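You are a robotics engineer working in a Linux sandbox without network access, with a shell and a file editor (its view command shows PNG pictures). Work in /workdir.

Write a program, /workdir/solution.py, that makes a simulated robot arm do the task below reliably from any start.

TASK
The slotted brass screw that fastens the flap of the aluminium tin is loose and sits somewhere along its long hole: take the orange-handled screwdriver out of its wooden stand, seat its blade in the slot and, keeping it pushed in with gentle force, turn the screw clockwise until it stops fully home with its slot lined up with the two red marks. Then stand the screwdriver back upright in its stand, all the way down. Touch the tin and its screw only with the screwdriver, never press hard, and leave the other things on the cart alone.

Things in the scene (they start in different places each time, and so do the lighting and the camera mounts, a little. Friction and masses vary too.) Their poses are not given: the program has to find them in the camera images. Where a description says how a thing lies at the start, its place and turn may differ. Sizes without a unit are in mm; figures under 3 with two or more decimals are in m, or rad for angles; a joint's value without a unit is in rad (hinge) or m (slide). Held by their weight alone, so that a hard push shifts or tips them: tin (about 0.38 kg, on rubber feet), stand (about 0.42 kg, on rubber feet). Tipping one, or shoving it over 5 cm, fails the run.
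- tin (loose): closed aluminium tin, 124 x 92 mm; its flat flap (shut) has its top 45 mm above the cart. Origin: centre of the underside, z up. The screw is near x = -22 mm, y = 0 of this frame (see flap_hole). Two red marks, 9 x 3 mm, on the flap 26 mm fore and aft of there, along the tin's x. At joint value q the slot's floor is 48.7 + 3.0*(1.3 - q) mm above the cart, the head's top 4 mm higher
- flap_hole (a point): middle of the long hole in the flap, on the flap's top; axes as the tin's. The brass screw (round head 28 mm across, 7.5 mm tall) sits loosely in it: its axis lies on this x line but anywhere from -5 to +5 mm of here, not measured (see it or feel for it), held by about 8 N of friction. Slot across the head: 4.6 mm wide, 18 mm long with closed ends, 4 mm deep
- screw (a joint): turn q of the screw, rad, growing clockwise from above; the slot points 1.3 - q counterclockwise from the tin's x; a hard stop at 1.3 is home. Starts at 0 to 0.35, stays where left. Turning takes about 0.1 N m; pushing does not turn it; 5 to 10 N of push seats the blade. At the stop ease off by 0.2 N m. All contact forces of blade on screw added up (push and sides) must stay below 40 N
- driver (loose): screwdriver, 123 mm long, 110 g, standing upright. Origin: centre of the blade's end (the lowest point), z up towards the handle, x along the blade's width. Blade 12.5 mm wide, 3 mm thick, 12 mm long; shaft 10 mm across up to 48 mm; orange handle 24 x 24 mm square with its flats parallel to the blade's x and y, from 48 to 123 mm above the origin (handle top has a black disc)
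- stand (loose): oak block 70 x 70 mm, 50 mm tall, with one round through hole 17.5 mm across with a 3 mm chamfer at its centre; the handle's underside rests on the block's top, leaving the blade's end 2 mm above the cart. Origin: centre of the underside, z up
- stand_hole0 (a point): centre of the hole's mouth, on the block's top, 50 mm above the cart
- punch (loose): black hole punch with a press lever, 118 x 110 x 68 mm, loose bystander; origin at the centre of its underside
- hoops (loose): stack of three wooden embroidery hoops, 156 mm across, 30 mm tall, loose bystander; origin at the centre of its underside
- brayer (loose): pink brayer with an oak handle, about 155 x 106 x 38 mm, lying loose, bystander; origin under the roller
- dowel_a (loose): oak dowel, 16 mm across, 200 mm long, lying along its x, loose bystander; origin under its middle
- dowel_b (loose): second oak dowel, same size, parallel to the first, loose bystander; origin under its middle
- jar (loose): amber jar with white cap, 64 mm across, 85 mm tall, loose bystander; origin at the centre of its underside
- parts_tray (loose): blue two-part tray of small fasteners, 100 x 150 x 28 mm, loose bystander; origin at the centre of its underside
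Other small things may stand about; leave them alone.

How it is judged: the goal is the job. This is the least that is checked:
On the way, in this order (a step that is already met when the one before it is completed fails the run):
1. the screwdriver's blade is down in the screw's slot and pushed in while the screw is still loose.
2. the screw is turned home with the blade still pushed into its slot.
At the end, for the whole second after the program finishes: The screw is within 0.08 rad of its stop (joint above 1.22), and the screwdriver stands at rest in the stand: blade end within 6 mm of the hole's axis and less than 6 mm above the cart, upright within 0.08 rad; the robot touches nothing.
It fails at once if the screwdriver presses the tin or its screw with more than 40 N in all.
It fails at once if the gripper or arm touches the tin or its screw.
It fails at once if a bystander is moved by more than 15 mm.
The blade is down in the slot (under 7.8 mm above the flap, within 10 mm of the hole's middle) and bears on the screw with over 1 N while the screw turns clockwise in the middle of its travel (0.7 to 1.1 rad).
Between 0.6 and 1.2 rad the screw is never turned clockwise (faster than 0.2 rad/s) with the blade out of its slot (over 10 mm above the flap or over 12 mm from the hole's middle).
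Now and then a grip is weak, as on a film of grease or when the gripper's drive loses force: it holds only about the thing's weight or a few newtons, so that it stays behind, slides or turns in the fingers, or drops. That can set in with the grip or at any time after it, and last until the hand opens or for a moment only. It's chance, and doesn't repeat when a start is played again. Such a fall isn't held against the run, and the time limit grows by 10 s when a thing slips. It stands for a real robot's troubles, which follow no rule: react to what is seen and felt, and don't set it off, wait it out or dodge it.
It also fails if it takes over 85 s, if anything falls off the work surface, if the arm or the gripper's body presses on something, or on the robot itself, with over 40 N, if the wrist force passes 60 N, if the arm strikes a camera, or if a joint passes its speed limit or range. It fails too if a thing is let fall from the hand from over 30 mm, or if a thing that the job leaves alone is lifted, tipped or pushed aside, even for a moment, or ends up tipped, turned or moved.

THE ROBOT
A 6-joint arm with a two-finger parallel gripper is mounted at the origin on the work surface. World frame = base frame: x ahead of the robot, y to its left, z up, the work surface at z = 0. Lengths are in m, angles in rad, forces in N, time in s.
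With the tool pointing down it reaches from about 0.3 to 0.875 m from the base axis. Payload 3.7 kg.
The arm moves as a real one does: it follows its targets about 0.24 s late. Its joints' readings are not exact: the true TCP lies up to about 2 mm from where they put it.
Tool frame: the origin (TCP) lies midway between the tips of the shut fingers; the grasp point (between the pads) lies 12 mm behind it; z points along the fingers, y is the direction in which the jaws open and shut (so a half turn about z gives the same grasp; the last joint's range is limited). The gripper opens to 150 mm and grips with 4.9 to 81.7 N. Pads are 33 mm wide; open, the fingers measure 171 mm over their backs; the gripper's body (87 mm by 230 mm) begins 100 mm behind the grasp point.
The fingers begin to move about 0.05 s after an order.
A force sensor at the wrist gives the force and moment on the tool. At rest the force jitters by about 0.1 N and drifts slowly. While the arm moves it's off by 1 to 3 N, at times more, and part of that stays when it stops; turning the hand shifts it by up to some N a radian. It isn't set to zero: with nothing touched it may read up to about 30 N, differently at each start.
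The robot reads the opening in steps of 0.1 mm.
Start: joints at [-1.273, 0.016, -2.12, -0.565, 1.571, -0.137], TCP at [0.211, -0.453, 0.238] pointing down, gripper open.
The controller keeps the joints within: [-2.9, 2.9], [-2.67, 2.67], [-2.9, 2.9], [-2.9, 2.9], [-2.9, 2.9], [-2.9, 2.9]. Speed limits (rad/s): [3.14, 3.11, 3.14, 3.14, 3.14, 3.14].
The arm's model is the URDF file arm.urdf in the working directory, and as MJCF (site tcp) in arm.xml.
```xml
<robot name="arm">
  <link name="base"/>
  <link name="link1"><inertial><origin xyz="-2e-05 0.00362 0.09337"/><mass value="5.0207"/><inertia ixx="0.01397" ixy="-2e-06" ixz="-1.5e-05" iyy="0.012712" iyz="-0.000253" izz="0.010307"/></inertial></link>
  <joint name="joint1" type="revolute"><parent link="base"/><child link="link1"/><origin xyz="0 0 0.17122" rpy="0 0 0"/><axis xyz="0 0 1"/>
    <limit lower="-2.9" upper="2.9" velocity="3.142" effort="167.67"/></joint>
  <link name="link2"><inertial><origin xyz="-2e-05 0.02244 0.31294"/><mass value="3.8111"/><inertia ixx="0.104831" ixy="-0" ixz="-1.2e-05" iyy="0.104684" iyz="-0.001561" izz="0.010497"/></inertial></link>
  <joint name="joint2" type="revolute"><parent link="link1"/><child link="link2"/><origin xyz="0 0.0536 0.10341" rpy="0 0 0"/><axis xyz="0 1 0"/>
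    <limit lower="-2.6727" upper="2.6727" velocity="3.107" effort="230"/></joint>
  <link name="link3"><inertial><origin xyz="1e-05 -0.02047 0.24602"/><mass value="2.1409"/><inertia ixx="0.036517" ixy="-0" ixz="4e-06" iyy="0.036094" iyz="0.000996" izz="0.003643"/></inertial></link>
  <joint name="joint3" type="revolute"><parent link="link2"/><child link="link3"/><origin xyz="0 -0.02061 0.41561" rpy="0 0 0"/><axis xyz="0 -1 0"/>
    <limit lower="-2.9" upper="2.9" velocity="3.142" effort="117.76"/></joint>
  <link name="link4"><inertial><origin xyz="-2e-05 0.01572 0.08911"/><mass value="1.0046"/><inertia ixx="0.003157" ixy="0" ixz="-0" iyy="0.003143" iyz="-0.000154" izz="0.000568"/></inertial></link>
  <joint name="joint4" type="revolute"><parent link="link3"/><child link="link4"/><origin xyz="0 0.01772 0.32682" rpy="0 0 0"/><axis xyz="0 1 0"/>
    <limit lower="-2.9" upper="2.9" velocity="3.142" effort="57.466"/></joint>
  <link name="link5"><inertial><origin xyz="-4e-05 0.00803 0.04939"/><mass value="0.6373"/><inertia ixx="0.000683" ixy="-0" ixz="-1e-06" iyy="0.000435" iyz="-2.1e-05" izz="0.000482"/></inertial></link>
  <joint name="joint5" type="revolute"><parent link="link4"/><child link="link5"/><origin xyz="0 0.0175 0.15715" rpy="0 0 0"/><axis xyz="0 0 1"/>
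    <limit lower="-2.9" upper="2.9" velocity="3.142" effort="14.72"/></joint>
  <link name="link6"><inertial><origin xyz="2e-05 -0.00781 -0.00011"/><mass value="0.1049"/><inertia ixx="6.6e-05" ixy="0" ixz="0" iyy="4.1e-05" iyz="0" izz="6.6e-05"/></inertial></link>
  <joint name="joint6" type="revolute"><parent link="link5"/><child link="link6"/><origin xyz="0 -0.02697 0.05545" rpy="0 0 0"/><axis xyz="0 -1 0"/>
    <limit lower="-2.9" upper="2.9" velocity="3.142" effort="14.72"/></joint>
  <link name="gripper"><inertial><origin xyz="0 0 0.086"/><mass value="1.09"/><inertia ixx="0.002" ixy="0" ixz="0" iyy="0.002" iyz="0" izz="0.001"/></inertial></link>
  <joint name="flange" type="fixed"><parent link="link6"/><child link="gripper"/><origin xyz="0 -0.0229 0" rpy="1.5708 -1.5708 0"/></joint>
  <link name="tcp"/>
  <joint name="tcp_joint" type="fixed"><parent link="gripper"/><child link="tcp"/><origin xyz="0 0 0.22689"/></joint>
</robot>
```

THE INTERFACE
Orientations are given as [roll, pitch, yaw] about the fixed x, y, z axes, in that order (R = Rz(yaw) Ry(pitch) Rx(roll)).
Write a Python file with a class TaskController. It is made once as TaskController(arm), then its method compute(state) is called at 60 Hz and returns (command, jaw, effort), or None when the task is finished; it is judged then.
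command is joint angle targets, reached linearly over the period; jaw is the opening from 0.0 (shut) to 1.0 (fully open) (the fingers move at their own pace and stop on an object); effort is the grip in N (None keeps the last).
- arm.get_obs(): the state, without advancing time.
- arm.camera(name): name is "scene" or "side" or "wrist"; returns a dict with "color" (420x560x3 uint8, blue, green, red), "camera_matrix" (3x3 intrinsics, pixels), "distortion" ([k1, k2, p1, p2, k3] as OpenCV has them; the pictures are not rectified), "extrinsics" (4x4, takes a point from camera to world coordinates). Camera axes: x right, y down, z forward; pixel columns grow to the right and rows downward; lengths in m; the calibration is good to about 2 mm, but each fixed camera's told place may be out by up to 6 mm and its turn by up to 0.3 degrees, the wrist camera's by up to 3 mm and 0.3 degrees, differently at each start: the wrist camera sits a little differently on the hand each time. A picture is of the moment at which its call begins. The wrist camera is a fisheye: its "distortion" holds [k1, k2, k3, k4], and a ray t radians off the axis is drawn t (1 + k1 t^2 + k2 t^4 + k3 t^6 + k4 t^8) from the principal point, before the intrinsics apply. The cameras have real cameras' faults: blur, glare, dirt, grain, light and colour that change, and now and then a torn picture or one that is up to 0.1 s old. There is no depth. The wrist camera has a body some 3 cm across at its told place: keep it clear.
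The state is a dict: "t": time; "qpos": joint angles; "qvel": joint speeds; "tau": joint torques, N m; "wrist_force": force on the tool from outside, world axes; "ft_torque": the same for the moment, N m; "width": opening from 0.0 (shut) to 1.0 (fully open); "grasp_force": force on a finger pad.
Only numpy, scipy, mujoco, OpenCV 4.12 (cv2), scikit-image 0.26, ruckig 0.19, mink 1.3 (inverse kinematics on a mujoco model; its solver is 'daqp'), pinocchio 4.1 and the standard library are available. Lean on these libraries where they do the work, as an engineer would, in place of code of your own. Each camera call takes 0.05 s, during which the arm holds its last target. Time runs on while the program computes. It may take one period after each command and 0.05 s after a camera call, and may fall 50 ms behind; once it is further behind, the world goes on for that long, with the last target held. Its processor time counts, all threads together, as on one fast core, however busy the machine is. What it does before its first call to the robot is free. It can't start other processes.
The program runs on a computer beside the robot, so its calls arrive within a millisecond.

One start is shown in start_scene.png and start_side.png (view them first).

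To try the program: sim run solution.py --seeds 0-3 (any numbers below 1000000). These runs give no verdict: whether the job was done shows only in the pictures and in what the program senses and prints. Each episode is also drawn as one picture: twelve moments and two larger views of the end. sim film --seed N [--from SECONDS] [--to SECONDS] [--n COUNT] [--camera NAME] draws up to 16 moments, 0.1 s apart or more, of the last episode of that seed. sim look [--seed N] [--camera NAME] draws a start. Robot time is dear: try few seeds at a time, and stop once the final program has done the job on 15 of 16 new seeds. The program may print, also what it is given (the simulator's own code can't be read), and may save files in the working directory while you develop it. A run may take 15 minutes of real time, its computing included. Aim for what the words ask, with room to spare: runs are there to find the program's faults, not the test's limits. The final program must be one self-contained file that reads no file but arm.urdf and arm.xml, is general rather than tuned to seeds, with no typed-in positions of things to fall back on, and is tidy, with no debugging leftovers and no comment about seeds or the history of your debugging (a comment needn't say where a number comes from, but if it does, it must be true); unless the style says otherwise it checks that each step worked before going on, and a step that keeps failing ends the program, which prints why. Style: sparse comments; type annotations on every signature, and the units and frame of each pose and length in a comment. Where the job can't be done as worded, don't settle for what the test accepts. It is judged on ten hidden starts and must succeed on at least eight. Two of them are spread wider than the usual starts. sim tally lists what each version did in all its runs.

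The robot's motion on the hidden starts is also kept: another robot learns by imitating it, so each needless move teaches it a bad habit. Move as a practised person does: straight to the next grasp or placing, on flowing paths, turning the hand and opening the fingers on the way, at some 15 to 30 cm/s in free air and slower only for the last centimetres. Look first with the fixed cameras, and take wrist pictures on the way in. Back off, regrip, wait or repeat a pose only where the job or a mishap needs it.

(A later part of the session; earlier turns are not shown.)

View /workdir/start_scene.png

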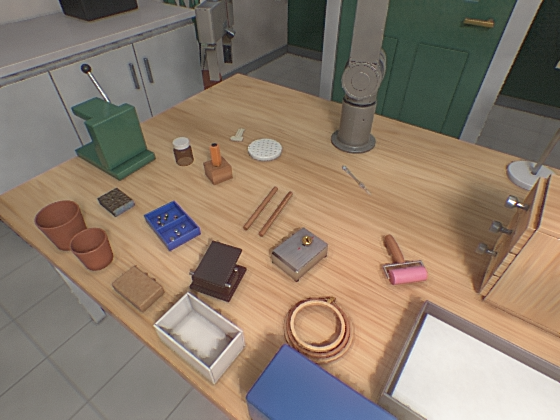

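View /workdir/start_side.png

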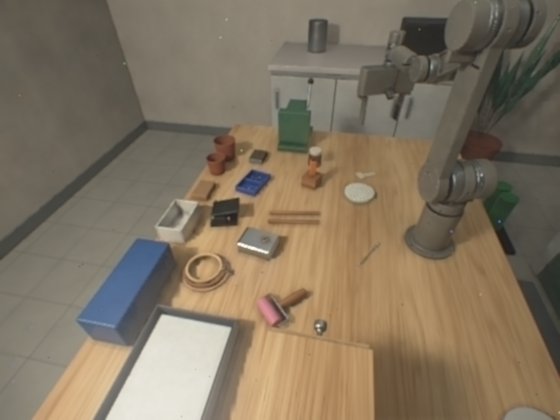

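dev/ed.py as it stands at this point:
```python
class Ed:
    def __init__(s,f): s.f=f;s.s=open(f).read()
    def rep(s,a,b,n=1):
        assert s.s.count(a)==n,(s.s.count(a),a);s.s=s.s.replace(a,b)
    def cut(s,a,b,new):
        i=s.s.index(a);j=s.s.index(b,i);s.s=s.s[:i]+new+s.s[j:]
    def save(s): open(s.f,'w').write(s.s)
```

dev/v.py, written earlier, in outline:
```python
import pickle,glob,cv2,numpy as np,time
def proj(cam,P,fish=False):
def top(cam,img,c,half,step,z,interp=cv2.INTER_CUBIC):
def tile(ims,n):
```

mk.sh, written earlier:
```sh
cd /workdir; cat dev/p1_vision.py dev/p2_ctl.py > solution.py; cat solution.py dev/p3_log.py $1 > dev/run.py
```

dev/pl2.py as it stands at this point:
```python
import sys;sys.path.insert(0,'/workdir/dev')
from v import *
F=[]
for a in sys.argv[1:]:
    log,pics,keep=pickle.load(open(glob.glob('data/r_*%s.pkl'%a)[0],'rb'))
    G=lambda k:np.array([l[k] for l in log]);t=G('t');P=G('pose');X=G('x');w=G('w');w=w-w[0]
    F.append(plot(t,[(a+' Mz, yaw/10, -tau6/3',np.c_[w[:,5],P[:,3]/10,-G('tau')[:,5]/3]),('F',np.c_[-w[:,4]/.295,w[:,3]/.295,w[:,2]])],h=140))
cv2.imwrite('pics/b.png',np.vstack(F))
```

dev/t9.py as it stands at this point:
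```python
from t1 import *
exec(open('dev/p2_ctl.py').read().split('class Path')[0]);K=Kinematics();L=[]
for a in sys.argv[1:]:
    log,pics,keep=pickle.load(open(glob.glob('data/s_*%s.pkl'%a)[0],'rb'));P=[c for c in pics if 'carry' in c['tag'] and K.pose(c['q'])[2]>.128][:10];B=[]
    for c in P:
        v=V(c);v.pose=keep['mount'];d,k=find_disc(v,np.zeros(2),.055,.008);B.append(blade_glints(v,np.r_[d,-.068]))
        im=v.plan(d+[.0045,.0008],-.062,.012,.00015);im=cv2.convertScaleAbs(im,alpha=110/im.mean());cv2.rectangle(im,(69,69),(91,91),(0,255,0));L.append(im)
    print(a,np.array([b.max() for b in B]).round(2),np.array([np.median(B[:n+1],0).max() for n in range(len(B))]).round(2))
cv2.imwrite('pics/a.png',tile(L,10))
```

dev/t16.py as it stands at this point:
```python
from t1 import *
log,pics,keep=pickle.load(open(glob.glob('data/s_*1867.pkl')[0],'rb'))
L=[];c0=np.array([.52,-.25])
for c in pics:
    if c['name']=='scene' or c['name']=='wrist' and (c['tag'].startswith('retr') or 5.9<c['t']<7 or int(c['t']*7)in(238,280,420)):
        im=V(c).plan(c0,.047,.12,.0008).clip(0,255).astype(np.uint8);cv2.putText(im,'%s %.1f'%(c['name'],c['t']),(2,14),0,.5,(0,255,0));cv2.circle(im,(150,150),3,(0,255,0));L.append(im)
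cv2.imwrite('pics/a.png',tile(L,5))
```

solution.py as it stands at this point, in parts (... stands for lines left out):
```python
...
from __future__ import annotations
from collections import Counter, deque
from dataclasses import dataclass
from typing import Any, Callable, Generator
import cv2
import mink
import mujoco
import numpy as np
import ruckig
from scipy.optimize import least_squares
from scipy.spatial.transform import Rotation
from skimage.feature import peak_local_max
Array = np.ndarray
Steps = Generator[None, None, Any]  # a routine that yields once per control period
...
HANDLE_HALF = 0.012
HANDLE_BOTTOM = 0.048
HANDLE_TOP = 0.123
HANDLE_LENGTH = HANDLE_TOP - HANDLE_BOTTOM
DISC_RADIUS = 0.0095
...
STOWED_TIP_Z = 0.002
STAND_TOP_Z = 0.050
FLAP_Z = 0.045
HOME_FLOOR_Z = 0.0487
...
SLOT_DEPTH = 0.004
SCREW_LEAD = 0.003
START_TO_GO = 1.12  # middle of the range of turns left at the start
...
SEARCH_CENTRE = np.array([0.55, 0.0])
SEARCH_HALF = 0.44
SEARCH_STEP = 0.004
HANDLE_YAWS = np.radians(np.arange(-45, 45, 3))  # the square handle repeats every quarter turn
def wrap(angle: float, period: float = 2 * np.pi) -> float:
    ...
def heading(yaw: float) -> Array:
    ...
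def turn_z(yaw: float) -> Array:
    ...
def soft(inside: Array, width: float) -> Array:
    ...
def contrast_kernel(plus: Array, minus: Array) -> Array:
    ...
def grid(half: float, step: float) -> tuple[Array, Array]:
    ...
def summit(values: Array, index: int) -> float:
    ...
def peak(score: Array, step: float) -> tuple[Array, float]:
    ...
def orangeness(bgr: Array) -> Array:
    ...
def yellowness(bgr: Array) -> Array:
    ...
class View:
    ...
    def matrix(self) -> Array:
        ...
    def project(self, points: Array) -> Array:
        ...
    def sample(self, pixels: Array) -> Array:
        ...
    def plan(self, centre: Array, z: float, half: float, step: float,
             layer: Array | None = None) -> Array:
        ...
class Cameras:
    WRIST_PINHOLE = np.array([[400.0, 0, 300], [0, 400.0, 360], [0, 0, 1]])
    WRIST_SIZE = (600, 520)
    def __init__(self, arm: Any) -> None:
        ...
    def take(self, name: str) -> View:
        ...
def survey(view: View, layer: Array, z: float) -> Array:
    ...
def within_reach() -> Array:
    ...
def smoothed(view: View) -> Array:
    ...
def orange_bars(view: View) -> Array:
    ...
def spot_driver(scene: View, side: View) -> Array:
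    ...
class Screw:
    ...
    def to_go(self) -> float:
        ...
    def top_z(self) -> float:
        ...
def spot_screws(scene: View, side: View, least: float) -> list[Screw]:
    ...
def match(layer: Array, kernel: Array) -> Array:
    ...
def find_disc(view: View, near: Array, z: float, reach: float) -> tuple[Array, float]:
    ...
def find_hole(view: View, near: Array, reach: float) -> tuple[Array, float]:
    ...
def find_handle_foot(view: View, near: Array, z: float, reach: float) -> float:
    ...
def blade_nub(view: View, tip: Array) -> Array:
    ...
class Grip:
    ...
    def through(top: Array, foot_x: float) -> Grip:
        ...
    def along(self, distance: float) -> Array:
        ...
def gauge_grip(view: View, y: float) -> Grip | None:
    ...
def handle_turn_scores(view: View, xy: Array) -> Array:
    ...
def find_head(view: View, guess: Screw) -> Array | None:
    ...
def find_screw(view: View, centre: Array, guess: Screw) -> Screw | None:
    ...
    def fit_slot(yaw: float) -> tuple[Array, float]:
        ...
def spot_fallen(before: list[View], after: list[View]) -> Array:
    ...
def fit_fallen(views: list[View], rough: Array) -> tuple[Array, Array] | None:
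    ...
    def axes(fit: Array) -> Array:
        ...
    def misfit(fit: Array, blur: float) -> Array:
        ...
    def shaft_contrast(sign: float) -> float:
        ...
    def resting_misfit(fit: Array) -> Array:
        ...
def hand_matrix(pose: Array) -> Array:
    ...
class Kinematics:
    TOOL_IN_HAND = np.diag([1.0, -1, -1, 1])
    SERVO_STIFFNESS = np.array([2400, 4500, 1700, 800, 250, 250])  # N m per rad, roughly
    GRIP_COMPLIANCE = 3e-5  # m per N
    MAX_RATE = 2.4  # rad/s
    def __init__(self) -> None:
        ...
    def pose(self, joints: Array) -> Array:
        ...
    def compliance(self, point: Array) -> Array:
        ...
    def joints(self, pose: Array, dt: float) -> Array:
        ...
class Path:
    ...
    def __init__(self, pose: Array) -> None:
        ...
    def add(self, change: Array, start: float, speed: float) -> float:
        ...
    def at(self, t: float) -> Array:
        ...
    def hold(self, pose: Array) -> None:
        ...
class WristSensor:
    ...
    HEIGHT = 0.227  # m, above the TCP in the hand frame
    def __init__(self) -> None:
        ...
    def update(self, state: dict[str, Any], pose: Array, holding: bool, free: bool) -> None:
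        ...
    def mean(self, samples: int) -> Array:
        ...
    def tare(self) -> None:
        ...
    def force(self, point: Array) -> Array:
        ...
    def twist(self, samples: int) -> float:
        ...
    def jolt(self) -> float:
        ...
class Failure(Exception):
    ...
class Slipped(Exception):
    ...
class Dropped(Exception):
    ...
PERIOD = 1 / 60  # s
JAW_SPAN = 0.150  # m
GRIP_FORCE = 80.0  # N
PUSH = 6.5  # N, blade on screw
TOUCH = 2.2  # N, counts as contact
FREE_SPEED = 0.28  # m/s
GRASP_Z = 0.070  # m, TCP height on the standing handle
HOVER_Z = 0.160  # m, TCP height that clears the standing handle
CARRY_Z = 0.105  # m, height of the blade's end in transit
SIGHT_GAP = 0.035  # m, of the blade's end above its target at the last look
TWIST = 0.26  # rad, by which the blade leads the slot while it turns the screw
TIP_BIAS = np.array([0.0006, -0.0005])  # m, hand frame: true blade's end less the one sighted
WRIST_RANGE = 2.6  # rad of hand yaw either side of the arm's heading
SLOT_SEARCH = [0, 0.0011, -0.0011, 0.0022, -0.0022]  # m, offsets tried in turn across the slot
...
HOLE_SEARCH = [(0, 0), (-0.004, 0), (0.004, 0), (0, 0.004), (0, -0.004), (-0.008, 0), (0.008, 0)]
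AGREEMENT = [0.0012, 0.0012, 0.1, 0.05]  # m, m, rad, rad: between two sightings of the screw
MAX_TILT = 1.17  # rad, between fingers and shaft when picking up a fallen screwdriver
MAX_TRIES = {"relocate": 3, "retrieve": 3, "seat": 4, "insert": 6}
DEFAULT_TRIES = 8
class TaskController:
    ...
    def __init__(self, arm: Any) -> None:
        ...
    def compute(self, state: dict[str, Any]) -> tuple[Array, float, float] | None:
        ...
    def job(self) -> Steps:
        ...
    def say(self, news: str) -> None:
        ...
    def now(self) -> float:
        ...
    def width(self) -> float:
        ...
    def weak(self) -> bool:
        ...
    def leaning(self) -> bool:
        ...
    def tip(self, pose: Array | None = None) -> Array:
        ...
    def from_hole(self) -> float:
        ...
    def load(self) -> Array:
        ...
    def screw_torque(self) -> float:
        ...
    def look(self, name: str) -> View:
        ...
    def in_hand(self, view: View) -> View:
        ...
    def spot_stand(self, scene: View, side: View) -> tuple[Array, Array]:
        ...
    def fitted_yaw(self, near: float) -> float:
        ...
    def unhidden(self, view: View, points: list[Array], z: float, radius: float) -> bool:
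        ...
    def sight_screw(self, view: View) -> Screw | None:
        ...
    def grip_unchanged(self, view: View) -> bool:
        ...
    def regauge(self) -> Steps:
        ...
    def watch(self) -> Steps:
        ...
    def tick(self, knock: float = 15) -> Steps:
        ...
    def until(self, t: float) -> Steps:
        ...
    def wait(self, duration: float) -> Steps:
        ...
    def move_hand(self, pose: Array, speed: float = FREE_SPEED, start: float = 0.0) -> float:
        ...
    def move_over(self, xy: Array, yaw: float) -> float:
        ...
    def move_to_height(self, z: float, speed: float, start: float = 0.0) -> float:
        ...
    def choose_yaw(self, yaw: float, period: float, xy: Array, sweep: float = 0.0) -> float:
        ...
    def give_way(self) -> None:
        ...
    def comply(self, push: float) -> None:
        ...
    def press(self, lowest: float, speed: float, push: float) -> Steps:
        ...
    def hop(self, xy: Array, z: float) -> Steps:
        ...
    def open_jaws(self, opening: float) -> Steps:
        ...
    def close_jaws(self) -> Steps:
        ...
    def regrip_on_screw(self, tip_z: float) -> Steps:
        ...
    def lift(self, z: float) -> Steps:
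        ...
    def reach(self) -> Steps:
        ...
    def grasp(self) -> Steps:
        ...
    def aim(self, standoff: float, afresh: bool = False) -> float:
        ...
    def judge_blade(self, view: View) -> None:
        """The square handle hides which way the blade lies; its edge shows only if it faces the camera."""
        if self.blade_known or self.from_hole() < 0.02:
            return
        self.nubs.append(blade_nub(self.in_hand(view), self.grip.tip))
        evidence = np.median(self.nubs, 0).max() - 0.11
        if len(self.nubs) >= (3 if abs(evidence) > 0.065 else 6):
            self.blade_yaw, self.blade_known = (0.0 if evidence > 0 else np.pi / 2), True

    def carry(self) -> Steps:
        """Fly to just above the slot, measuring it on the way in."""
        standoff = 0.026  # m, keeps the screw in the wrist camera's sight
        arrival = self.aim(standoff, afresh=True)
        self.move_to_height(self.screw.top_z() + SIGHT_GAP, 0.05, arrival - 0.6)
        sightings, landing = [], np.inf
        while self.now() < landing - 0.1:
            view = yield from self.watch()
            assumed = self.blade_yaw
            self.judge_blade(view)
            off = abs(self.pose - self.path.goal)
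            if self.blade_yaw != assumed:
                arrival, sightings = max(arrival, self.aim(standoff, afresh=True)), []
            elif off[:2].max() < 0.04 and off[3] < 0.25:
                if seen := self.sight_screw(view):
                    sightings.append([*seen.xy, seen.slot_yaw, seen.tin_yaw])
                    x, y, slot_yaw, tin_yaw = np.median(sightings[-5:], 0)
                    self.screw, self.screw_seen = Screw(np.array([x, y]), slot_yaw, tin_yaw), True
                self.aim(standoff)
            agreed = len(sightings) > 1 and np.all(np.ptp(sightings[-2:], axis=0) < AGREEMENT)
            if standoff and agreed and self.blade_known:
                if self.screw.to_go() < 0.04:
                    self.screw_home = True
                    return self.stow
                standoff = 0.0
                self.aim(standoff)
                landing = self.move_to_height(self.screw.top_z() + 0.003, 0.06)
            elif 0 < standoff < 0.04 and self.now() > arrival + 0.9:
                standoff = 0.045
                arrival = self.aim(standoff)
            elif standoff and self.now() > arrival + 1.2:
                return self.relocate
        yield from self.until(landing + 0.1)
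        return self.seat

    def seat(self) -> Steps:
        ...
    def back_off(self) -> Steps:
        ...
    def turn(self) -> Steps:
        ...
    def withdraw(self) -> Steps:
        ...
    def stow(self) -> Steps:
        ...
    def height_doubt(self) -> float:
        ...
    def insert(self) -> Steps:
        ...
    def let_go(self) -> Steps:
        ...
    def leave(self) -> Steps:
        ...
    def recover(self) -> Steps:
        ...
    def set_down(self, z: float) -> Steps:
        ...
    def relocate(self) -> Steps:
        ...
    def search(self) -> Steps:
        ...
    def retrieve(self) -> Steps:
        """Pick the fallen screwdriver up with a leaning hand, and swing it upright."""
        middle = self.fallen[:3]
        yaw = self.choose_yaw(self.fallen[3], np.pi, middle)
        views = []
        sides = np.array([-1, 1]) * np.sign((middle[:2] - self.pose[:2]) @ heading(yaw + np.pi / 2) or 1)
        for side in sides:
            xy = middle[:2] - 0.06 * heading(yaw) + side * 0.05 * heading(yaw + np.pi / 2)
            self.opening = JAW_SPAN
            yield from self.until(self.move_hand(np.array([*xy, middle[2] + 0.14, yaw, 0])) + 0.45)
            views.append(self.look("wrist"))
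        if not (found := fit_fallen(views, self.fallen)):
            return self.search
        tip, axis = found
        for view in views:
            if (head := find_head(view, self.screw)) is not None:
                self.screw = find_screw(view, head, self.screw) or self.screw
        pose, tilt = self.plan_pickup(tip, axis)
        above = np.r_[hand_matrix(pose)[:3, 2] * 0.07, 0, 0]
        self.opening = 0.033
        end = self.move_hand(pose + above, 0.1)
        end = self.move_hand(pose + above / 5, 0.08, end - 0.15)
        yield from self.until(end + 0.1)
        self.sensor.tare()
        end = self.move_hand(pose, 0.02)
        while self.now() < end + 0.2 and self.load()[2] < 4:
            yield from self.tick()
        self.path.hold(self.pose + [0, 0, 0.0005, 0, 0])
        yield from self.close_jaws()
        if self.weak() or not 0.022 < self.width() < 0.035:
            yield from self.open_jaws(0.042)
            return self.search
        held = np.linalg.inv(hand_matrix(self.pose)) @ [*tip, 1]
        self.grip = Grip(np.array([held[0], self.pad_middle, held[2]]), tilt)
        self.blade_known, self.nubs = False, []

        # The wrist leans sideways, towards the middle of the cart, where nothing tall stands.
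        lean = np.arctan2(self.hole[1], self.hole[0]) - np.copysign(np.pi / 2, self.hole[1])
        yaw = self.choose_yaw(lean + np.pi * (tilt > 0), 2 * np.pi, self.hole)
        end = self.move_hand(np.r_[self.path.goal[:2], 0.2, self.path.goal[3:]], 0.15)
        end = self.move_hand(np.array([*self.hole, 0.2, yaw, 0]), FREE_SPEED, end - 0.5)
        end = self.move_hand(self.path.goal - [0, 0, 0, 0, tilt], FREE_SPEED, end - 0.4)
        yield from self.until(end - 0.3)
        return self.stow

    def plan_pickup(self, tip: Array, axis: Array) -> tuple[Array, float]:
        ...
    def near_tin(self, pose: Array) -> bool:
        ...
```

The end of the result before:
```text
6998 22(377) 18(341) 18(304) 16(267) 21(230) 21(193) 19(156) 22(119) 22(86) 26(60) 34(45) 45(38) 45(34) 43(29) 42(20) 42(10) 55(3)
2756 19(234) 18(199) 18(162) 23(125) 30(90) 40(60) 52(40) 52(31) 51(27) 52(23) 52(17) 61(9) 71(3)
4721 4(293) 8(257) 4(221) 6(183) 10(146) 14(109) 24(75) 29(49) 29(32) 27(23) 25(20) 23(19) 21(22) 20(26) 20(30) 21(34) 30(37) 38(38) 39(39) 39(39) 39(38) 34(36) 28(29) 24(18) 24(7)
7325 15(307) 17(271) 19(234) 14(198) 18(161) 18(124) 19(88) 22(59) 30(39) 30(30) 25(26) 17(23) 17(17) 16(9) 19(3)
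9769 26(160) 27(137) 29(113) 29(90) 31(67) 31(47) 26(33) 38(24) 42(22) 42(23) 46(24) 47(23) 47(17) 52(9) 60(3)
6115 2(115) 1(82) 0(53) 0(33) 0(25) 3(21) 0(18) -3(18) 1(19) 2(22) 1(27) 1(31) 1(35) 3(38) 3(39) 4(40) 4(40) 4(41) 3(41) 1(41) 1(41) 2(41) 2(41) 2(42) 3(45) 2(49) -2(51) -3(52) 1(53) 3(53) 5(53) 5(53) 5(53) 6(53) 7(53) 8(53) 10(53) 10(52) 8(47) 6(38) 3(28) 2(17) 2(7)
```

```bash
cd /workdir; python3 - <<'E'
import sys;sys.path.insert(0,'/workdir/dev')
from ed import Ed
e=Ed('dev/p2_ctl.py')
e.cut('''        if self.blade_known or self.from_hole() < 0.02:''','''
    def carry''','''        if self.missed_slots or self.from_hole() < 0.02:
            return
        self.nubs.append(blade_nub(self.in_hand(view), self.grip.tip))
        evidence = np.median(self.nubs[-6:], 0).max() - 0.11
        if not self.blade_known and len(self.nubs) >= (3 if abs(evidence) > 0.065 else 6):
            self.blade_yaw, self.blade_known = (0.0 if evidence > 0 else np.pi / 2), True
        elif self.blade_known and np.linalg.norm(self.tip()[:2] - self.screw.xy) > 0.045:
            if np.median(self.nubs[-4:], 0).max() > 0.17:  # the steel may mirror the cart for a while
                self.blade_yaw = 0.0
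''')
e.rep('''        self.blade_known, self.nubs = False, []
''','''        self.blade_known, self.nubs, self.missed_slots = False, [], 0
''')
e.save()
E
sh dev/mk.sh; grep -n "blade_known\|blade_yaw\|handle_yaw" solution.py
```

```text
629:        self.blade_yaw = 0.0  # rad, the blade's width in the hand frame
630:        self.blade_known = False
638:        self.handle_yaw = self.fitted_yaw(0.0)
925:        top_z, yaw = STOWED_TIP_Z + HANDLE_TOP, self.handle_yaw
951:        self.handle_yaw = self.pose[3]
952:        self.handle_scores = 0.1 * np.cos(4 * (HANDLE_YAWS - self.handle_yaw))
969:        if standoff and self.blade_yaw:
971:        yaw = self.path.goal[3] + wrap(self.screw.slot_yaw - self.blade_yaw - self.path.goal[3], np.pi)
982:        if not self.blade_known and len(self.nubs) >= (3 if abs(evidence) > 0.065 else 6):
983:            self.blade_yaw, self.blade_known = (0.0 if evidence > 0 else np.pi / 2), True
984:        elif self.blade_known and np.linalg.norm(self.tip()[:2] - self.screw.xy) > 0.045:
986:                self.blade_yaw = 0.0
996:            assumed = self.blade_yaw
999:            if self.blade_yaw != assumed:
1008:            if standoff and agreed and self.blade_known:
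1049:        self.blade_yaw = np.pi / 2 - self.blade_yaw
1057:        bite = self.pose[3] + wrap(self.screw.slot_yaw - self.blade_yaw - TWIST - self.pose[3], np.pi)
1165:        self.handle_yaw = self.choose_yaw(self.pose[3], np.pi / 2 if tilted else 2 * np.pi, self.hole)
1166:        self.handle_scores = 0.1 * np.cos(4 * (HANDLE_YAWS - self.handle_yaw))
1177:            end = self.move_over(self.hole, self.handle_yaw)
1278:        self.blade_known, self.nubs, self.missed_slots = False, [], 0
```

```bash
cd /workdir; python3 - <<'E'
import sys;sys.path.insert(0,'/workdir/dev')
from ed import Ed
e=Ed('dev/p2_ctl.py')
e.rep('''            self.judge_blade(view)
''','''            if standoff:
                self.judge_blade(view)
''')
e.save()
E
sh dev/mk.sh; python3 -m pyflakes solution.py; awk 'length>110{print FNR}' solution.py; wc -l solution.py; sed -n '590,700p;965,1025p' solution.py; sim run solution.py --seeds 100-107
```

```text
1310 solution.py
JAW_SPAN = 0.150  # m
GRIP_FORCE = 80.0  # N
PUSH = 6.5  # N, blade on screw
TOUCH = 2.2  # N, counts as contact
FREE_SPEED = 0.28  # m/s
GRASP_Z = 0.070  # m, TCP height on the standing handle
HOVER_Z = 0.160  # m, TCP height that clears the standing handle
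CARRY_Z = 0.105  # m, height of the blade's end in transit
SIGHT_GAP = 0.035  # m, of the blade's end above its target at the last look
TWIST = 0.26  # rad, by which the blade leads the slot while it turns the screw
TIP_BIAS = np.array([0.0006, -0.0005])  # m, hand frame: true blade's end less the one sighted
WRIST_RANGE = 2.6  # rad of hand yaw either side of the arm's heading
SLOT_SEARCH = [0, 0.0011, -0.0011, 0.0022, -0.0022]  # m, offsets tried in turn across the slot
# Offsets (m, hand frame) tried in turn at the hole's mouth; the hand's x is the less certain.
HOLE_SEARCH = [(0, 0), (-0.004, 0), (0.004, 0), (0, 0.004), (0, -0.004), (-0.008, 0), (0.008, 0)]
AGREEMENT = [0.0012, 0.0012, 0.1, 0.05]  # m, m, rad, rad: between two sightings of the screw
MAX_TILT = 1.17  # rad, between fingers and shaft when picking up a fallen screwdriver
MAX_TRIES = {"relocate": 3, "retrieve": 3, "seat": 4, "insert": 6}
DEFAULT_TRIES = 8


class TaskController:
    """Runs the job as a chain of steps; each is a routine that returns the next step."""

    def __init__(self, arm: Any) -> None:
        self.kinematics = Kinematics()
        self.cameras = Cameras(arm)
        self.sensor = WristSensor()
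        self.arm = arm
        self.state = arm.get_obs()
        self.history: deque[dict[str, Any]] = deque(maxlen=7)
        self.kinematics.target.update(self.state["qpos"])
        self.pose = self.kinematics.pose(self.state["qpos"])  # hand pose, measured
        self.path = Path(self.pose)
        self.opening = JAW_SPAN  # m
        self.grip: Grip | None = None
        self.grip_marks: list[Array] = []  # m, hand frame: the disc's x and y, the handle foot's x
        self.pad_middle = 0.0  # m, hand frame: the y at which the wrist camera sees a held handle
        self.nubs: list[Array] = []
        self.blade_yaw = 0.0  # rad, the blade's width in the hand frame
        self.blade_known = False
        self.missed_slots = 0
        self.screw_home = False
        self.fallen = np.zeros(5)  # as spot_fallen returns it

        self.first_views = [self.cameras.take(name) for name in ("scene", "side")]
        self.mount = np.linalg.inv(hand_matrix(self.pose)) @ self.cameras.take("wrist").pose
        self.hole, self.handle_scores = self.spot_stand(*self.first_views)  # xy in m; fit per yaw
        self.handle_yaw = self.fitted_yaw(0.0)
        self.screw = next(iter(spot_screws(*self.first_views, least=0.005)), None)
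        self.screw_seen = False
        self.routine = self.job()

    def compute(self, state: dict[str, Any]) -> tuple[Array, float, float] | None:
        self.state = state
        self.history.append(state)
        self.pose = self.kinematics.pose(state["qpos"])
        self.sensor.update(state, self.pose, self.grip is not None, self.tip()[2] > 0.075)
        try:
            next(self.routine)
        except StopIteration:
            return None
        except Failure as failure:
            print(f"Stopped: {failure}.")
            return None
        elapsed = min(self.now() - state["t"] + PERIOD, 0.1)
        return self.kinematics.joints(self.path.at(self.now()), elapsed), self.opening / JAW_SPAN, GRIP_FORCE

    def job(self) -> Steps:
        if self.screw is None:
            raise Failure("the tin is not to be seen")
        tries: Counter[str] = Counter()
        step: Callable[[], Steps] | None = self.reach
        while step is not None:
            tries[step.__name__] += 1
            if tries[step.__name__] > MAX_TRIES.get(step.__name__, DEFAULT_TRIES):
                raise Failure(f"the step '{step.__name__}' keeps failing")
            try:
                step = yield from step()
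            except (Slipped, Dropped) as mishap:
                self.say(f"{mishap} during '{step.__name__}'")
                self.path.hold(self.path.at(self.now()))
                step = self.recover if isinstance(mishap, Slipped) and self.grip else self.search
        self.say("the screw is home and the screwdriver is back in its stand")

    def say(self, news: str) -> None:
        print(f"{self.now():.1f} s: {news}.")

    # Sensing

    def now(self) -> float:
        return self.state["t"]

    def width(self) -> float:
        """Jaw opening, m."""
        return self.state["width"] * JAW_SPAN

    def weak(self) -> bool:
        return self.state["grasp_force"] < 0.8 * GRIP_FORCE

    def leaning(self) -> bool:
        """Whether the screwdriver lies across the fingers, as it does after being picked up."""
        return abs(self.grip.tilt) > 0.5

    def tip(self, pose: Array | None = None) -> Array:
        """The blade's end (m), or the TCP of an empty hand, at the given or the measured hand pose."""
        hand = hand_matrix(self.pose if pose is None else pose)
        return hand[:3, 3] + (hand[:3, :3] @ self.grip.tip if self.grip else 0)

    def from_hole(self) -> float:
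        """Level distance (m) of the blade's end, or of the empty hand, from the stand's hole."""
    def aim(self, standoff: float, afresh: bool = False) -> float:
        """Steer the blade in line with the slot, `standoff` m short of it as the camera sees it.

        Only when aiming `afresh` may the hand change to the equivalent yaw half a turn away."""
        if standoff and self.blade_yaw:
            standoff += 0.014  # the near mark would lie behind the handle
        yaw = self.path.goal[3] + wrap(self.screw.slot_yaw - self.blade_yaw - self.path.goal[3], np.pi)
        if afresh:
            yaw = self.choose_yaw(yaw, np.pi, self.screw.xy, self.screw.to_go() + TWIST)
        return self.move_over(self.screw.xy - standoff * heading(yaw), yaw)

    def judge_blade(self, view: View) -> None:
        """The square handle hides which way the blade lies; its edge shows only if it faces the camera."""
        if self.missed_slots or self.from_hole() < 0.02:
            return
        self.nubs.append(blade_nub(self.in_hand(view), self.grip.tip))
        evidence = np.median(self.nubs[-6:], 0).max() - 0.11
        if not self.blade_known and len(self.nubs) >= (3 if abs(evidence) > 0.065 else 6):
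            self.blade_yaw, self.blade_known = (0.0 if evidence > 0 else np.pi / 2), True
        elif self.blade_known and np.linalg.norm(self.tip()[:2] - self.screw.xy) > 0.045:
            if np.median(self.nubs[-4:], 0).max() > 0.17:  # the steel may mirror the cart for a while
                self.blade_yaw = 0.0

    def carry(self) -> Steps:
        """Fly to just above the slot, measuring it on the way in."""
        standoff = 0.026  # m, keeps the screw in the wrist camera's sight
        arrival = self.aim(standoff, afresh=True)
        self.move_to_height(self.screw.top_z() + SIGHT_GAP, 0.05, arrival - 0.6)
        sightings, landing = [], np.inf
        while self.now() < landing - 0.1:
            view = yield from self.watch()
            assumed = self.blade_yaw
            if standoff:
                self.judge_blade(view)
            off = abs(self.pose - self.path.goal)
            if self.blade_yaw != assumed:
                arrival, sightings = max(arrival, self.aim(standoff, afresh=True)), []
            elif off[:2].max() < 0.04 and off[3] < 0.25:
                if seen := self.sight_screw(view):
                    sightings.append([*seen.xy, seen.slot_yaw, seen.tin_yaw])
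                    x, y, slot_yaw, tin_yaw = np.median(sightings[-5:], 0)
                    self.screw, self.screw_seen = Screw(np.array([x, y]), slot_yaw, tin_yaw), True
                self.aim(standoff)
            agreed = len(sightings) > 1 and np.all(np.ptp(sightings[-2:], axis=0) < AGREEMENT)
            if standoff and agreed and self.blade_known:
                if self.screw.to_go() < 0.04:
                    self.screw_home = True
                    return self.stow
                standoff = 0.0
                self.aim(standoff)
                landing = self.move_to_height(self.screw.top_z() + 0.003, 0.06)
            elif 0 < standoff < 0.04 and self.now() > arrival + 0.9:
                standoff = 0.045
                arrival = self.aim(standoff)
            elif standoff and self.now() > arrival + 1.2:
                return self.relocate
        yield from self.until(landing + 0.1)
        return self.seat

    def seat(self) -> Steps:
        """Press the blade into the slot; if it lands on the head, try a little to either side."""
seed 100: ran (22.66 s, 0.07 s of it while the program computed)
  peaks (forces smoothed over 0.04 s; joint_speed as a share of its limit): {'wrist_N': 8.36, 'joint_speed': 0.52}
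  printed:
    21.4 s: the screw is home and the screwdriver is back in its stand.
seed 101: ran (21.72 s, 0.07 s of it while the program computed)
  peaks (forces smoothed over 0.04 s; joint_speed as a share of its limit): {'wrist_N': 8.04, 'joint_speed': 0.47}
  printed:
    20.4 s: the screw is home and the screwdriver is back in its stand.
seed 102: ran (21.83 s, 0.07 s of it while the program computed)
  peaks (forces smoothed over 0.04 s; joint_speed as a share of its limit): {'wrist_N': 8.39, 'joint_speed': 0.21}
  printed:
    20.5 s: the screw is home and the screwdriver is back in its stand.
seed 103: ran (21.55 s, 0.07 s of it while the program computed)
  peaks (forces smoothed over 0.04 s; joint_speed as a share of its limit): {'wrist_N': 9.36, 'joint_speed': 0.58}
  printed:
    20.2 s: the screw is home and the screwdriver is back in its stand.
seed 104: ran (22.45 s, 0.05 s of it while the program computed)
  peaks (forces smoothed over 0.04 s; joint_speed as a share of its limit): {'wrist_N': 12.86, 'joint_speed': 0.22}
  printed:
    21.1 s: the screw is home and the screwdriver is back in its stand.
seed 105: ran (21.85 s, 0.07 s of it while the program computed)
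  peaks (forces smoothed over 0.04 s; joint_speed as a share of its limit): {'wrist_N': 7.38, 'joint_speed': 0.21}
  printed:
    20.6 s: the screw is home and the screwdriver is back in its stand.
seed 106: ran (21.81 s, 0.07 s of it while the program computed)
  peaks (forces smoothed over 0.04 s; joint_speed as a share of its limit): {'wrist_N': 9.08, 'joint_speed': 0.34}
  printed:
    20.5 s: the screw is home and the screwdriver is back in its stand.
seed 107: ran (22.08 s, 0.07 s of it while the program computed)
  peaks (forces smoothed over 0.04 s; joint_speed as a share of its limit): {'wrist_N': 7.9, 'joint_speed': 0.21}
  printed:
    20.8 s: the screw is home and the screwdriver is back in its stand.
seed 100 drawn, picture: /workdir/pics/film_110_100.png
seed 101 drawn, picture: /workdir/pics/film_110_101.png
seed 102 drawn, picture: /workdir/pics/film_110_102.png
seed 103 drawn, picture: /workdir/pics/film_110_103.png
seed 104 drawn, picture: /workdir/pics/film_110_104.png
seed 105 drawn, picture: /workdir/pics/film_110_105.png
seed 106 drawn, picture: /workdir/pics/film_110_106.png
seed 107 drawn, picture: /workdir/pics/film_110_107.png
8 run
```

```bash
cd /workdir; sim run solution.py --seeds 108-115
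```

View /workdir/pics/film_110_100.png

```text
seed 108: ran (21.55 s, 0.08 s of it while the program computed)
  peaks (forces smoothed over 0.04 s; joint_speed as a share of its limit): {'wrist_N': 8.98, 'joint_speed': 0.21}
  printed:
    20.2 s: the screw is home and the screwdriver is back in its stand.
seed 109: ran (22.73 s, 0.08 s of it while the program computed)
  peaks (forces smoothed over 0.04 s; joint_speed as a share of its limit): {'wrist_N': 9.37, 'joint_speed': 0.29}
  printed:
    21.4 s: the screw is home and the screwdriver is back in its stand.
seed 110: ran (23.05 s, 0.08 s of it while the program computed)
  peaks (forces smoothed over 0.04 s; joint_speed as a share of its limit): {'wrist_N': 8.19, 'joint_speed': 0.58}
  printed:
    21.8 s: the screw is home and the screwdriver is back in its stand.
seed 111: ran (21.23 s, 0.1 s of it while the program computed)
  peaks (forces smoothed over 0.04 s; joint_speed as a share of its limit): {'wrist_N': 7.18, 'joint_speed': 0.32}
  printed:
    19.9 s: the screw is home and the screwdriver is back in its stand.
seed 112: ran (21.69 s, 0.06 s of it while the program computed)
  peaks (forces smoothed over 0.04 s; joint_speed as a share of its limit): {'wrist_N': 9.87, 'joint_speed': 0.21}
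  printed:
    20.4 s: the screw is home and the screwdriver is back in its stand.
seed 113: ran (22.4 s, 0.07 s of it while the program computed)
  peaks (forces smoothed over 0.04 s; joint_speed as a share of its limit): {'wrist_N': 7.26, 'joint_speed': 0.23}
  printed:
    21.1 s: the screw is home and the screwdriver is back in its stand.
seed 114: ran (31.17 s, 0.07 s of it while the program computed)
  peaks (forces smoothed over 0.04 s; joint_speed as a share of its limit): {'wrist_N': 8.73, 'joint_speed': 0.41}
  printed:
    6.0 s: the screwdriver has shifted in the fingers during 'carry'.
    29.9 s: the screw is home and the screwdriver is back in its stand.
seed 115: ran (22.62 s, 0.07 s of it while the program computed)
  peaks (forces smoothed over 0.04 s; joint_speed as a share of its limit): {'wrist_N': 7.56, 'joint_speed': 0.47}
  printed:
    21.3 s: the screw is home and the screwdriver is back in its stand.
seed 108 drawn, picture: /workdir/pics/film_118_108.png
seed 109 drawn, picture: /workdir/pics/film_118_109.png
seed 110 drawn, picture: /workdir/pics/film_118_110.png
seed 111 drawn, picture: /workdir/pics/film_118_111.png
seed 112 drawn, picture: /workdir/pics/film_118_112.png
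seed 113 drawn, picture: /workdir/pics/film_118_113.png
seed 114 drawn, picture: /workdir/pics/film_118_114.png
seed 115 drawn, picture: /workdir/pics/film_118_115.png
8 run
```

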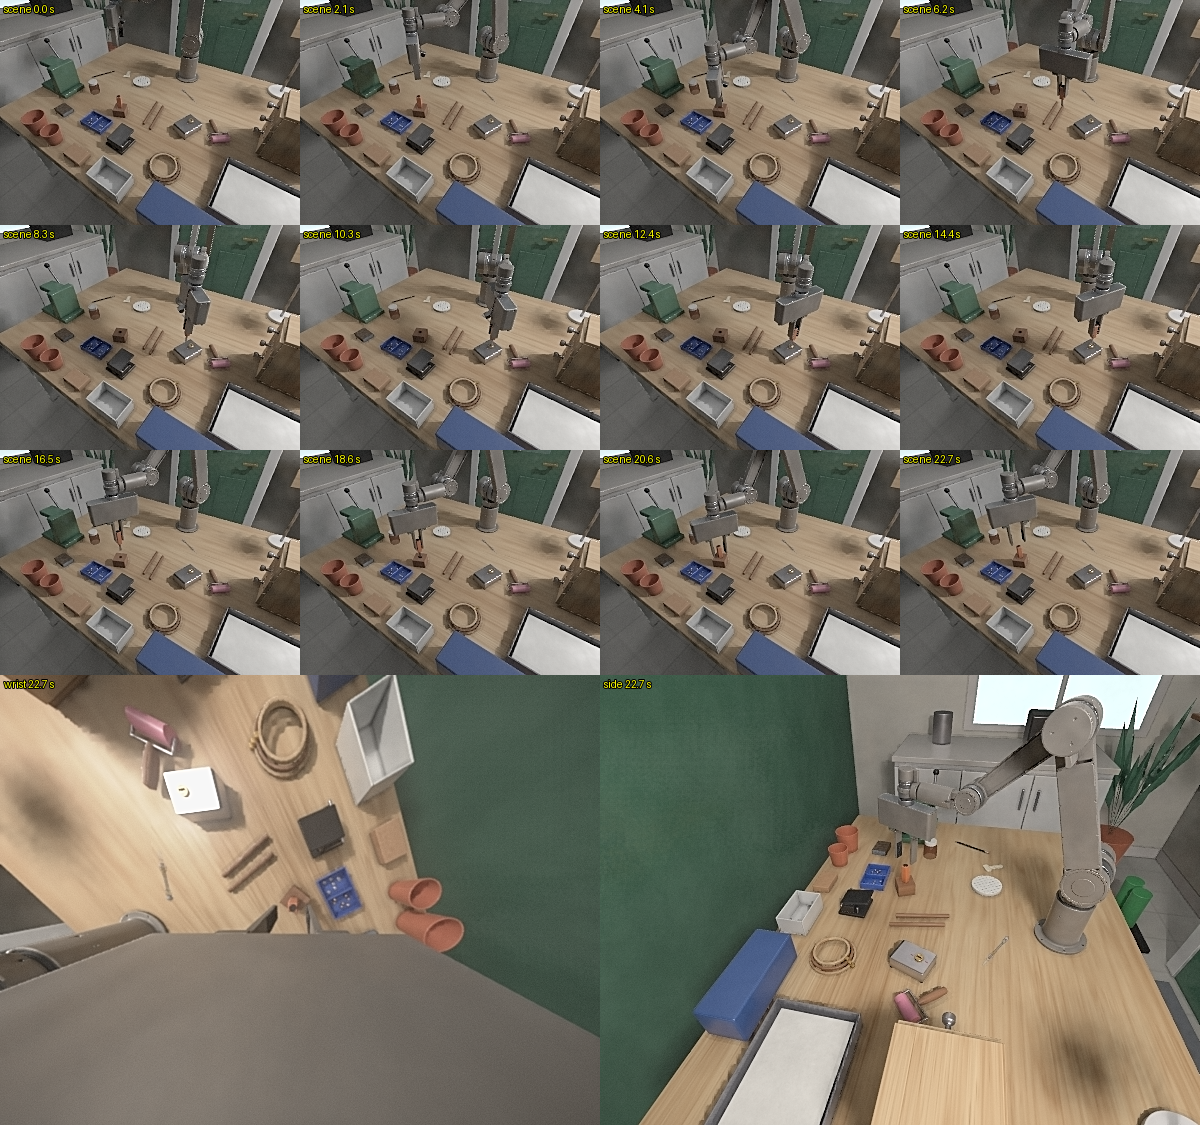

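```bash
cd /workdir; cat > dev/chk.py <<'E'
import subprocess,cv2,numpy as np,glob,sys
sys.path.insert(0,'dev')
from v import tile
T=dict(zip(range(100,116),[21.4,20.4,20.5,20.2,21.1,20.6,20.5,20.8,20.2,21.4,21.8,19.9,20.4,21.1,29.9,21.3]))
A=[];B=[]
for s,t in T.items():
    o=subprocess.run(f'sim film --seed {s} --from {t-7.0:.1f} --to {t-6.1:.1f} --n 4 --camera wrist',shell=True,capture_output=True,text=True).stdout
    im=cv2.imread(o.split()[-1]);h,w=im.shape[0]//2,im.shape[1]//2
    for r,c in((0,1),(1,0)):
        f=im[r*h:(r+1)*h,c*w:(c+1)*w][160:270,235:345];f=cv2.resize(f,(220,220),interpolation=cv2.INTER_CUBIC);cv2.putText(f,str(s),(2,14),0,.5,(0,255,0));A.append(f)
    f=cv2.imread(glob.glob(f'pics/film_*_{s}.png')[0])[675+130:675+340,800:1030];f=cv2.resize(f,None,fx=1.6,fy=1.6);cv2.putText(f,str(s),(2,14),0,.5,(0,255,0));B.append(f)
cv2.imwrite('pics/a.png',tile(A,8));cv2.imwrite('pics/b.png',tile(B,4))
E
python3 dev/chk.py; sim tally | tail -25
```

View /workdir/pics/a.png

View /workdir/pics/b.png

```text
versions 1-4: 39 runs
version 5, dev/run.py: 4 runs, on seeds 1-4; peak wrist force 14 N, highest fall 1 mm, largest shift of a thing to be left alone 0 mm
version 6, dev/run.py: 1 runs, on seeds 3; peak wrist force 11 N, highest fall 0 mm, largest shift of a thing to be left alone 0 mm
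version 7, dev/run.py: 8 runs, on seeds 1,3,5-7,9,11-12; peak wrist force 24 N, highest fall 0 mm, largest shift of a thing to be left alone 0 mm
version 8, dev/run.py: 8 runs, on seeds 1,7,12-17; peak wrist force 16 N, highest fall 0 mm, largest shift of a thing to be left alone 0 mm
version 9, dev/run.py: 8 runs, on seeds 1,12,16,18-22; peak wrist force 13 N, highest fall 0 mm, largest shift of a thing to be left alone 0 mm
version 10, dev/run.py: 8 runs, on seeds 18,23-29; peak wrist force 12 N, highest fall 57 mm, largest shift of a thing to be left alone 1 mm
version 11, dev/run.py: 4 runs, on seeds 30-33; peak wrist force 57 N, highest fall 103 mm, largest shift of a thing to be left alone 24 mm
version 12, dev/run.py: 8 runs, on seeds 34-41; peak wrist force 12 N, highest fall 0 mm, largest shift of a thing to be left alone 0 mm
version 13, dev/run.py: 4 runs, on seeds 42-45; peak wrist force 12 N, highest fall 0 mm, largest shift of a thing to be left alone 0 mm
version 14, dev/run.py: 4 runs, on seeds 30-33; peak wrist force 12 N, highest fall 80 mm, largest shift of a thing to be left alone 5 mm
version 15, dev/run.py: 6 runs, on seeds 46-51; peak wrist force 11 N, highest fall 0 mm, largest shift of a thing to be left alone 0 mm
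version 16, solution.py as it stands: 16 runs, on seeds 100-115; peak wrist force 13 N, highest fall 1 mm, largest shift of a thing to be left alone 0 mm
```

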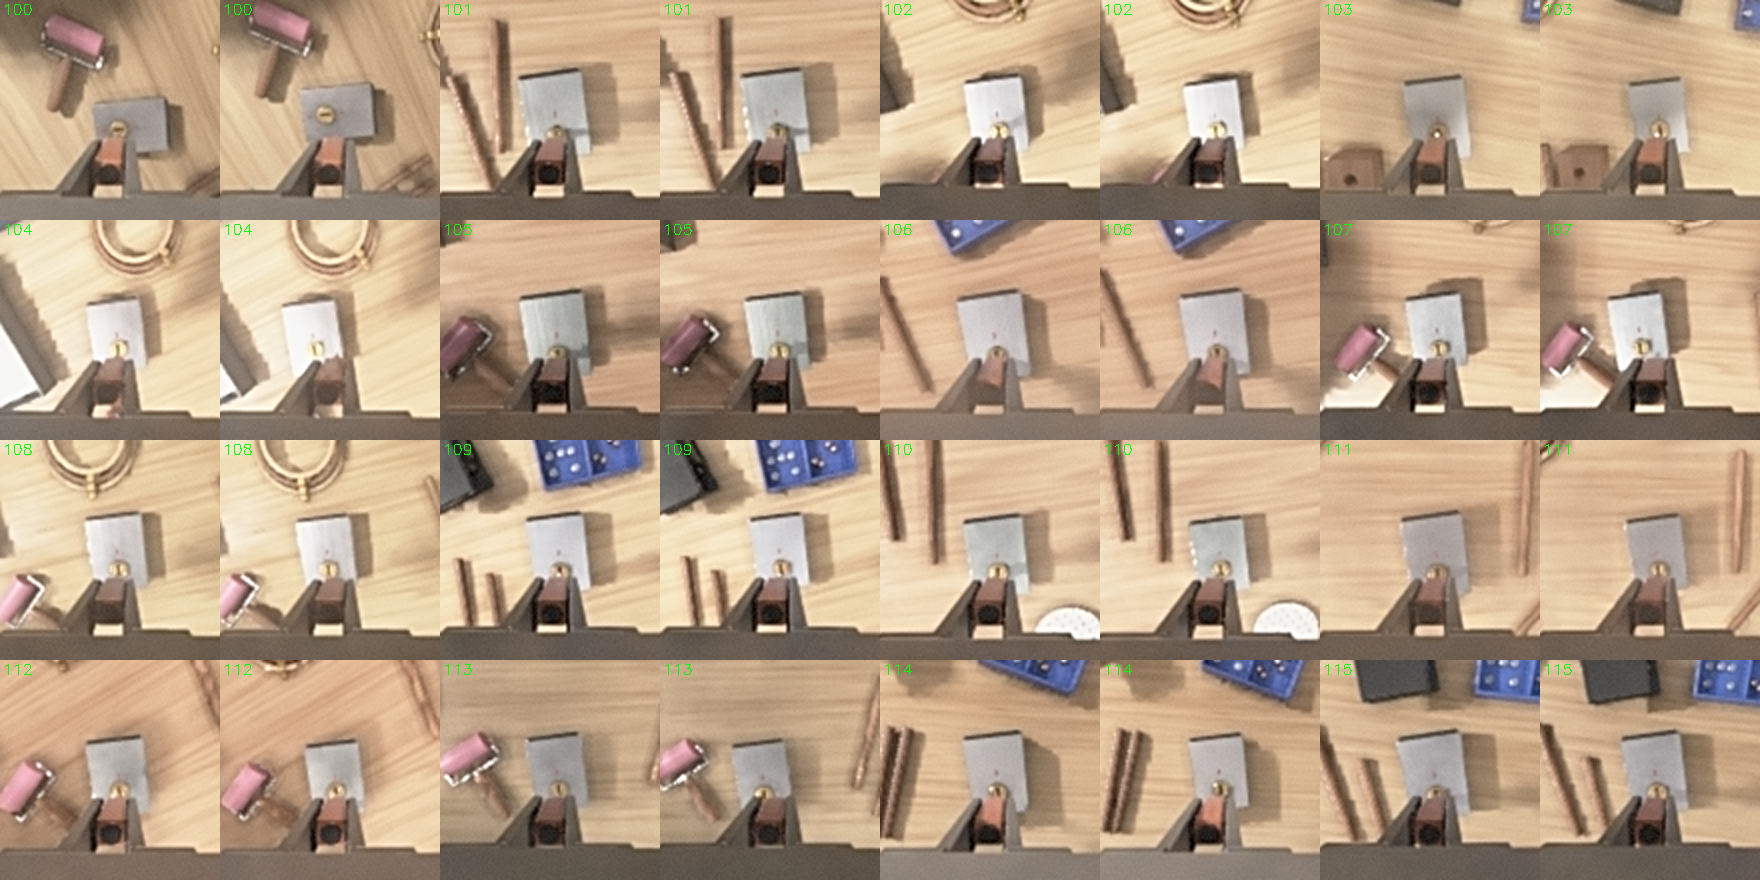

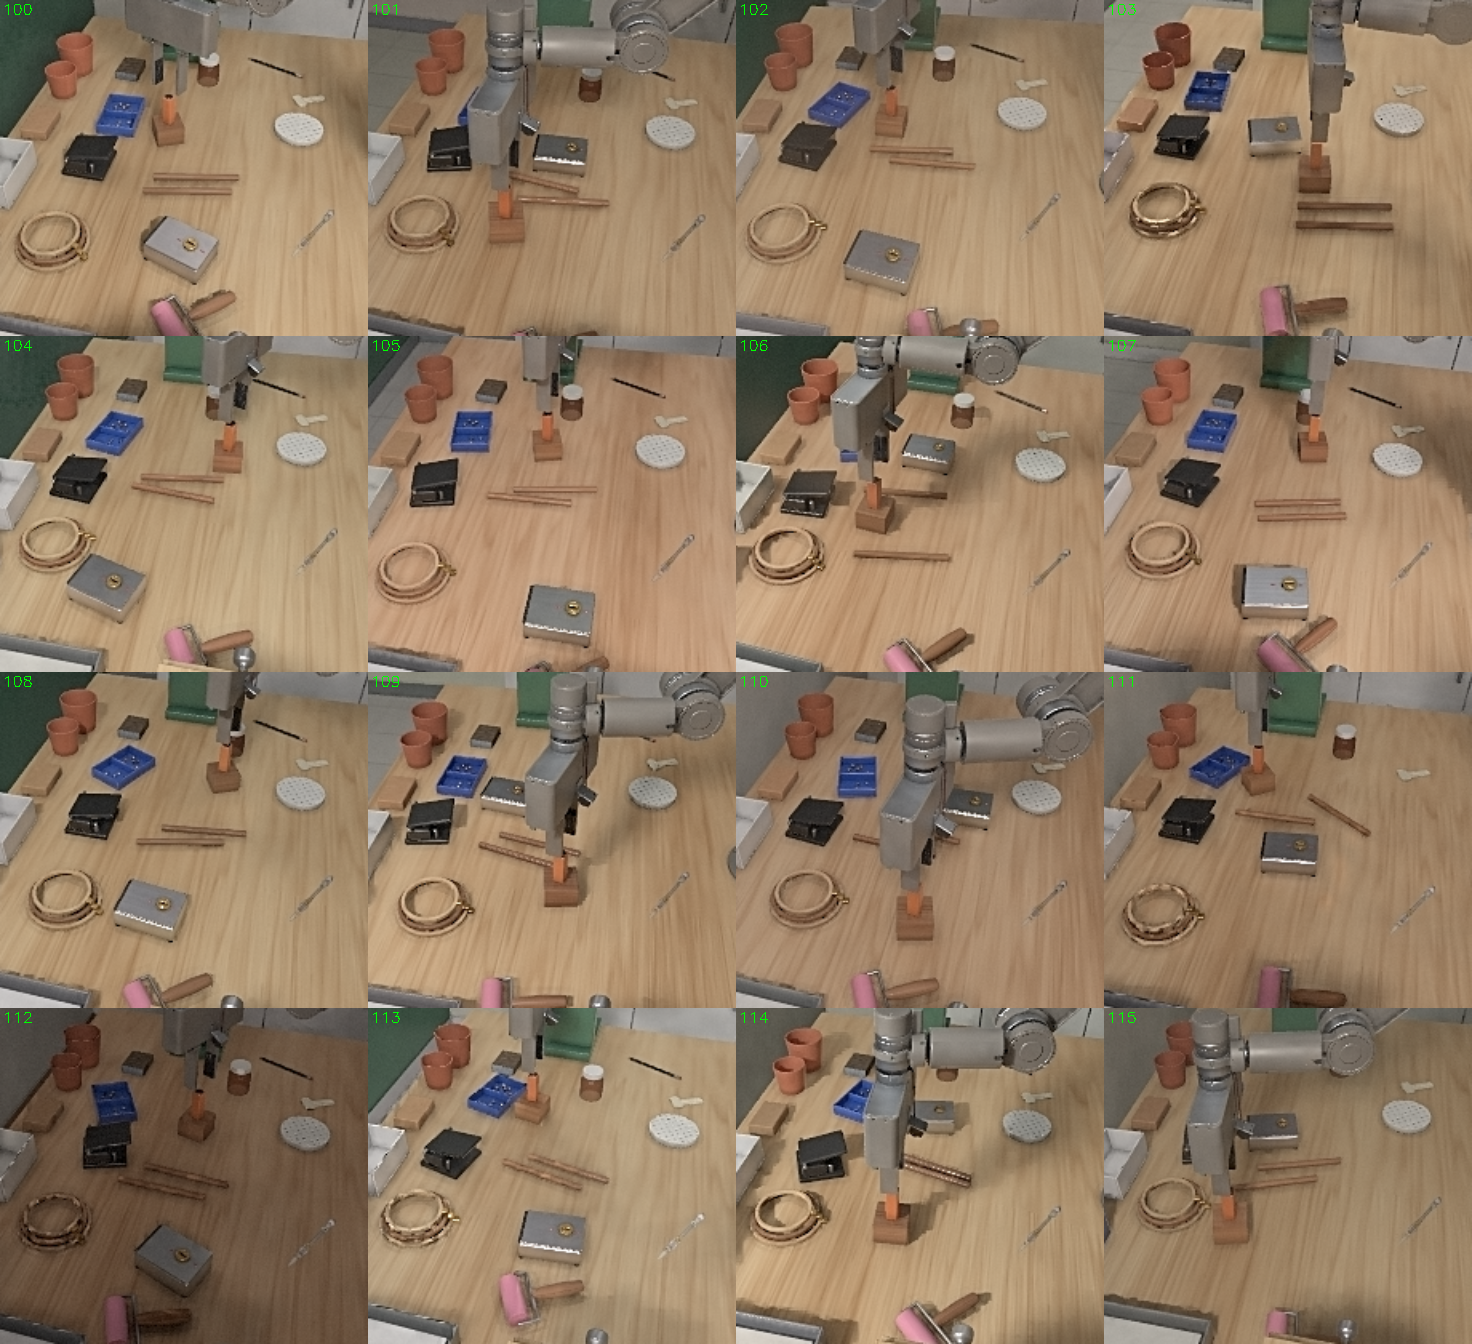

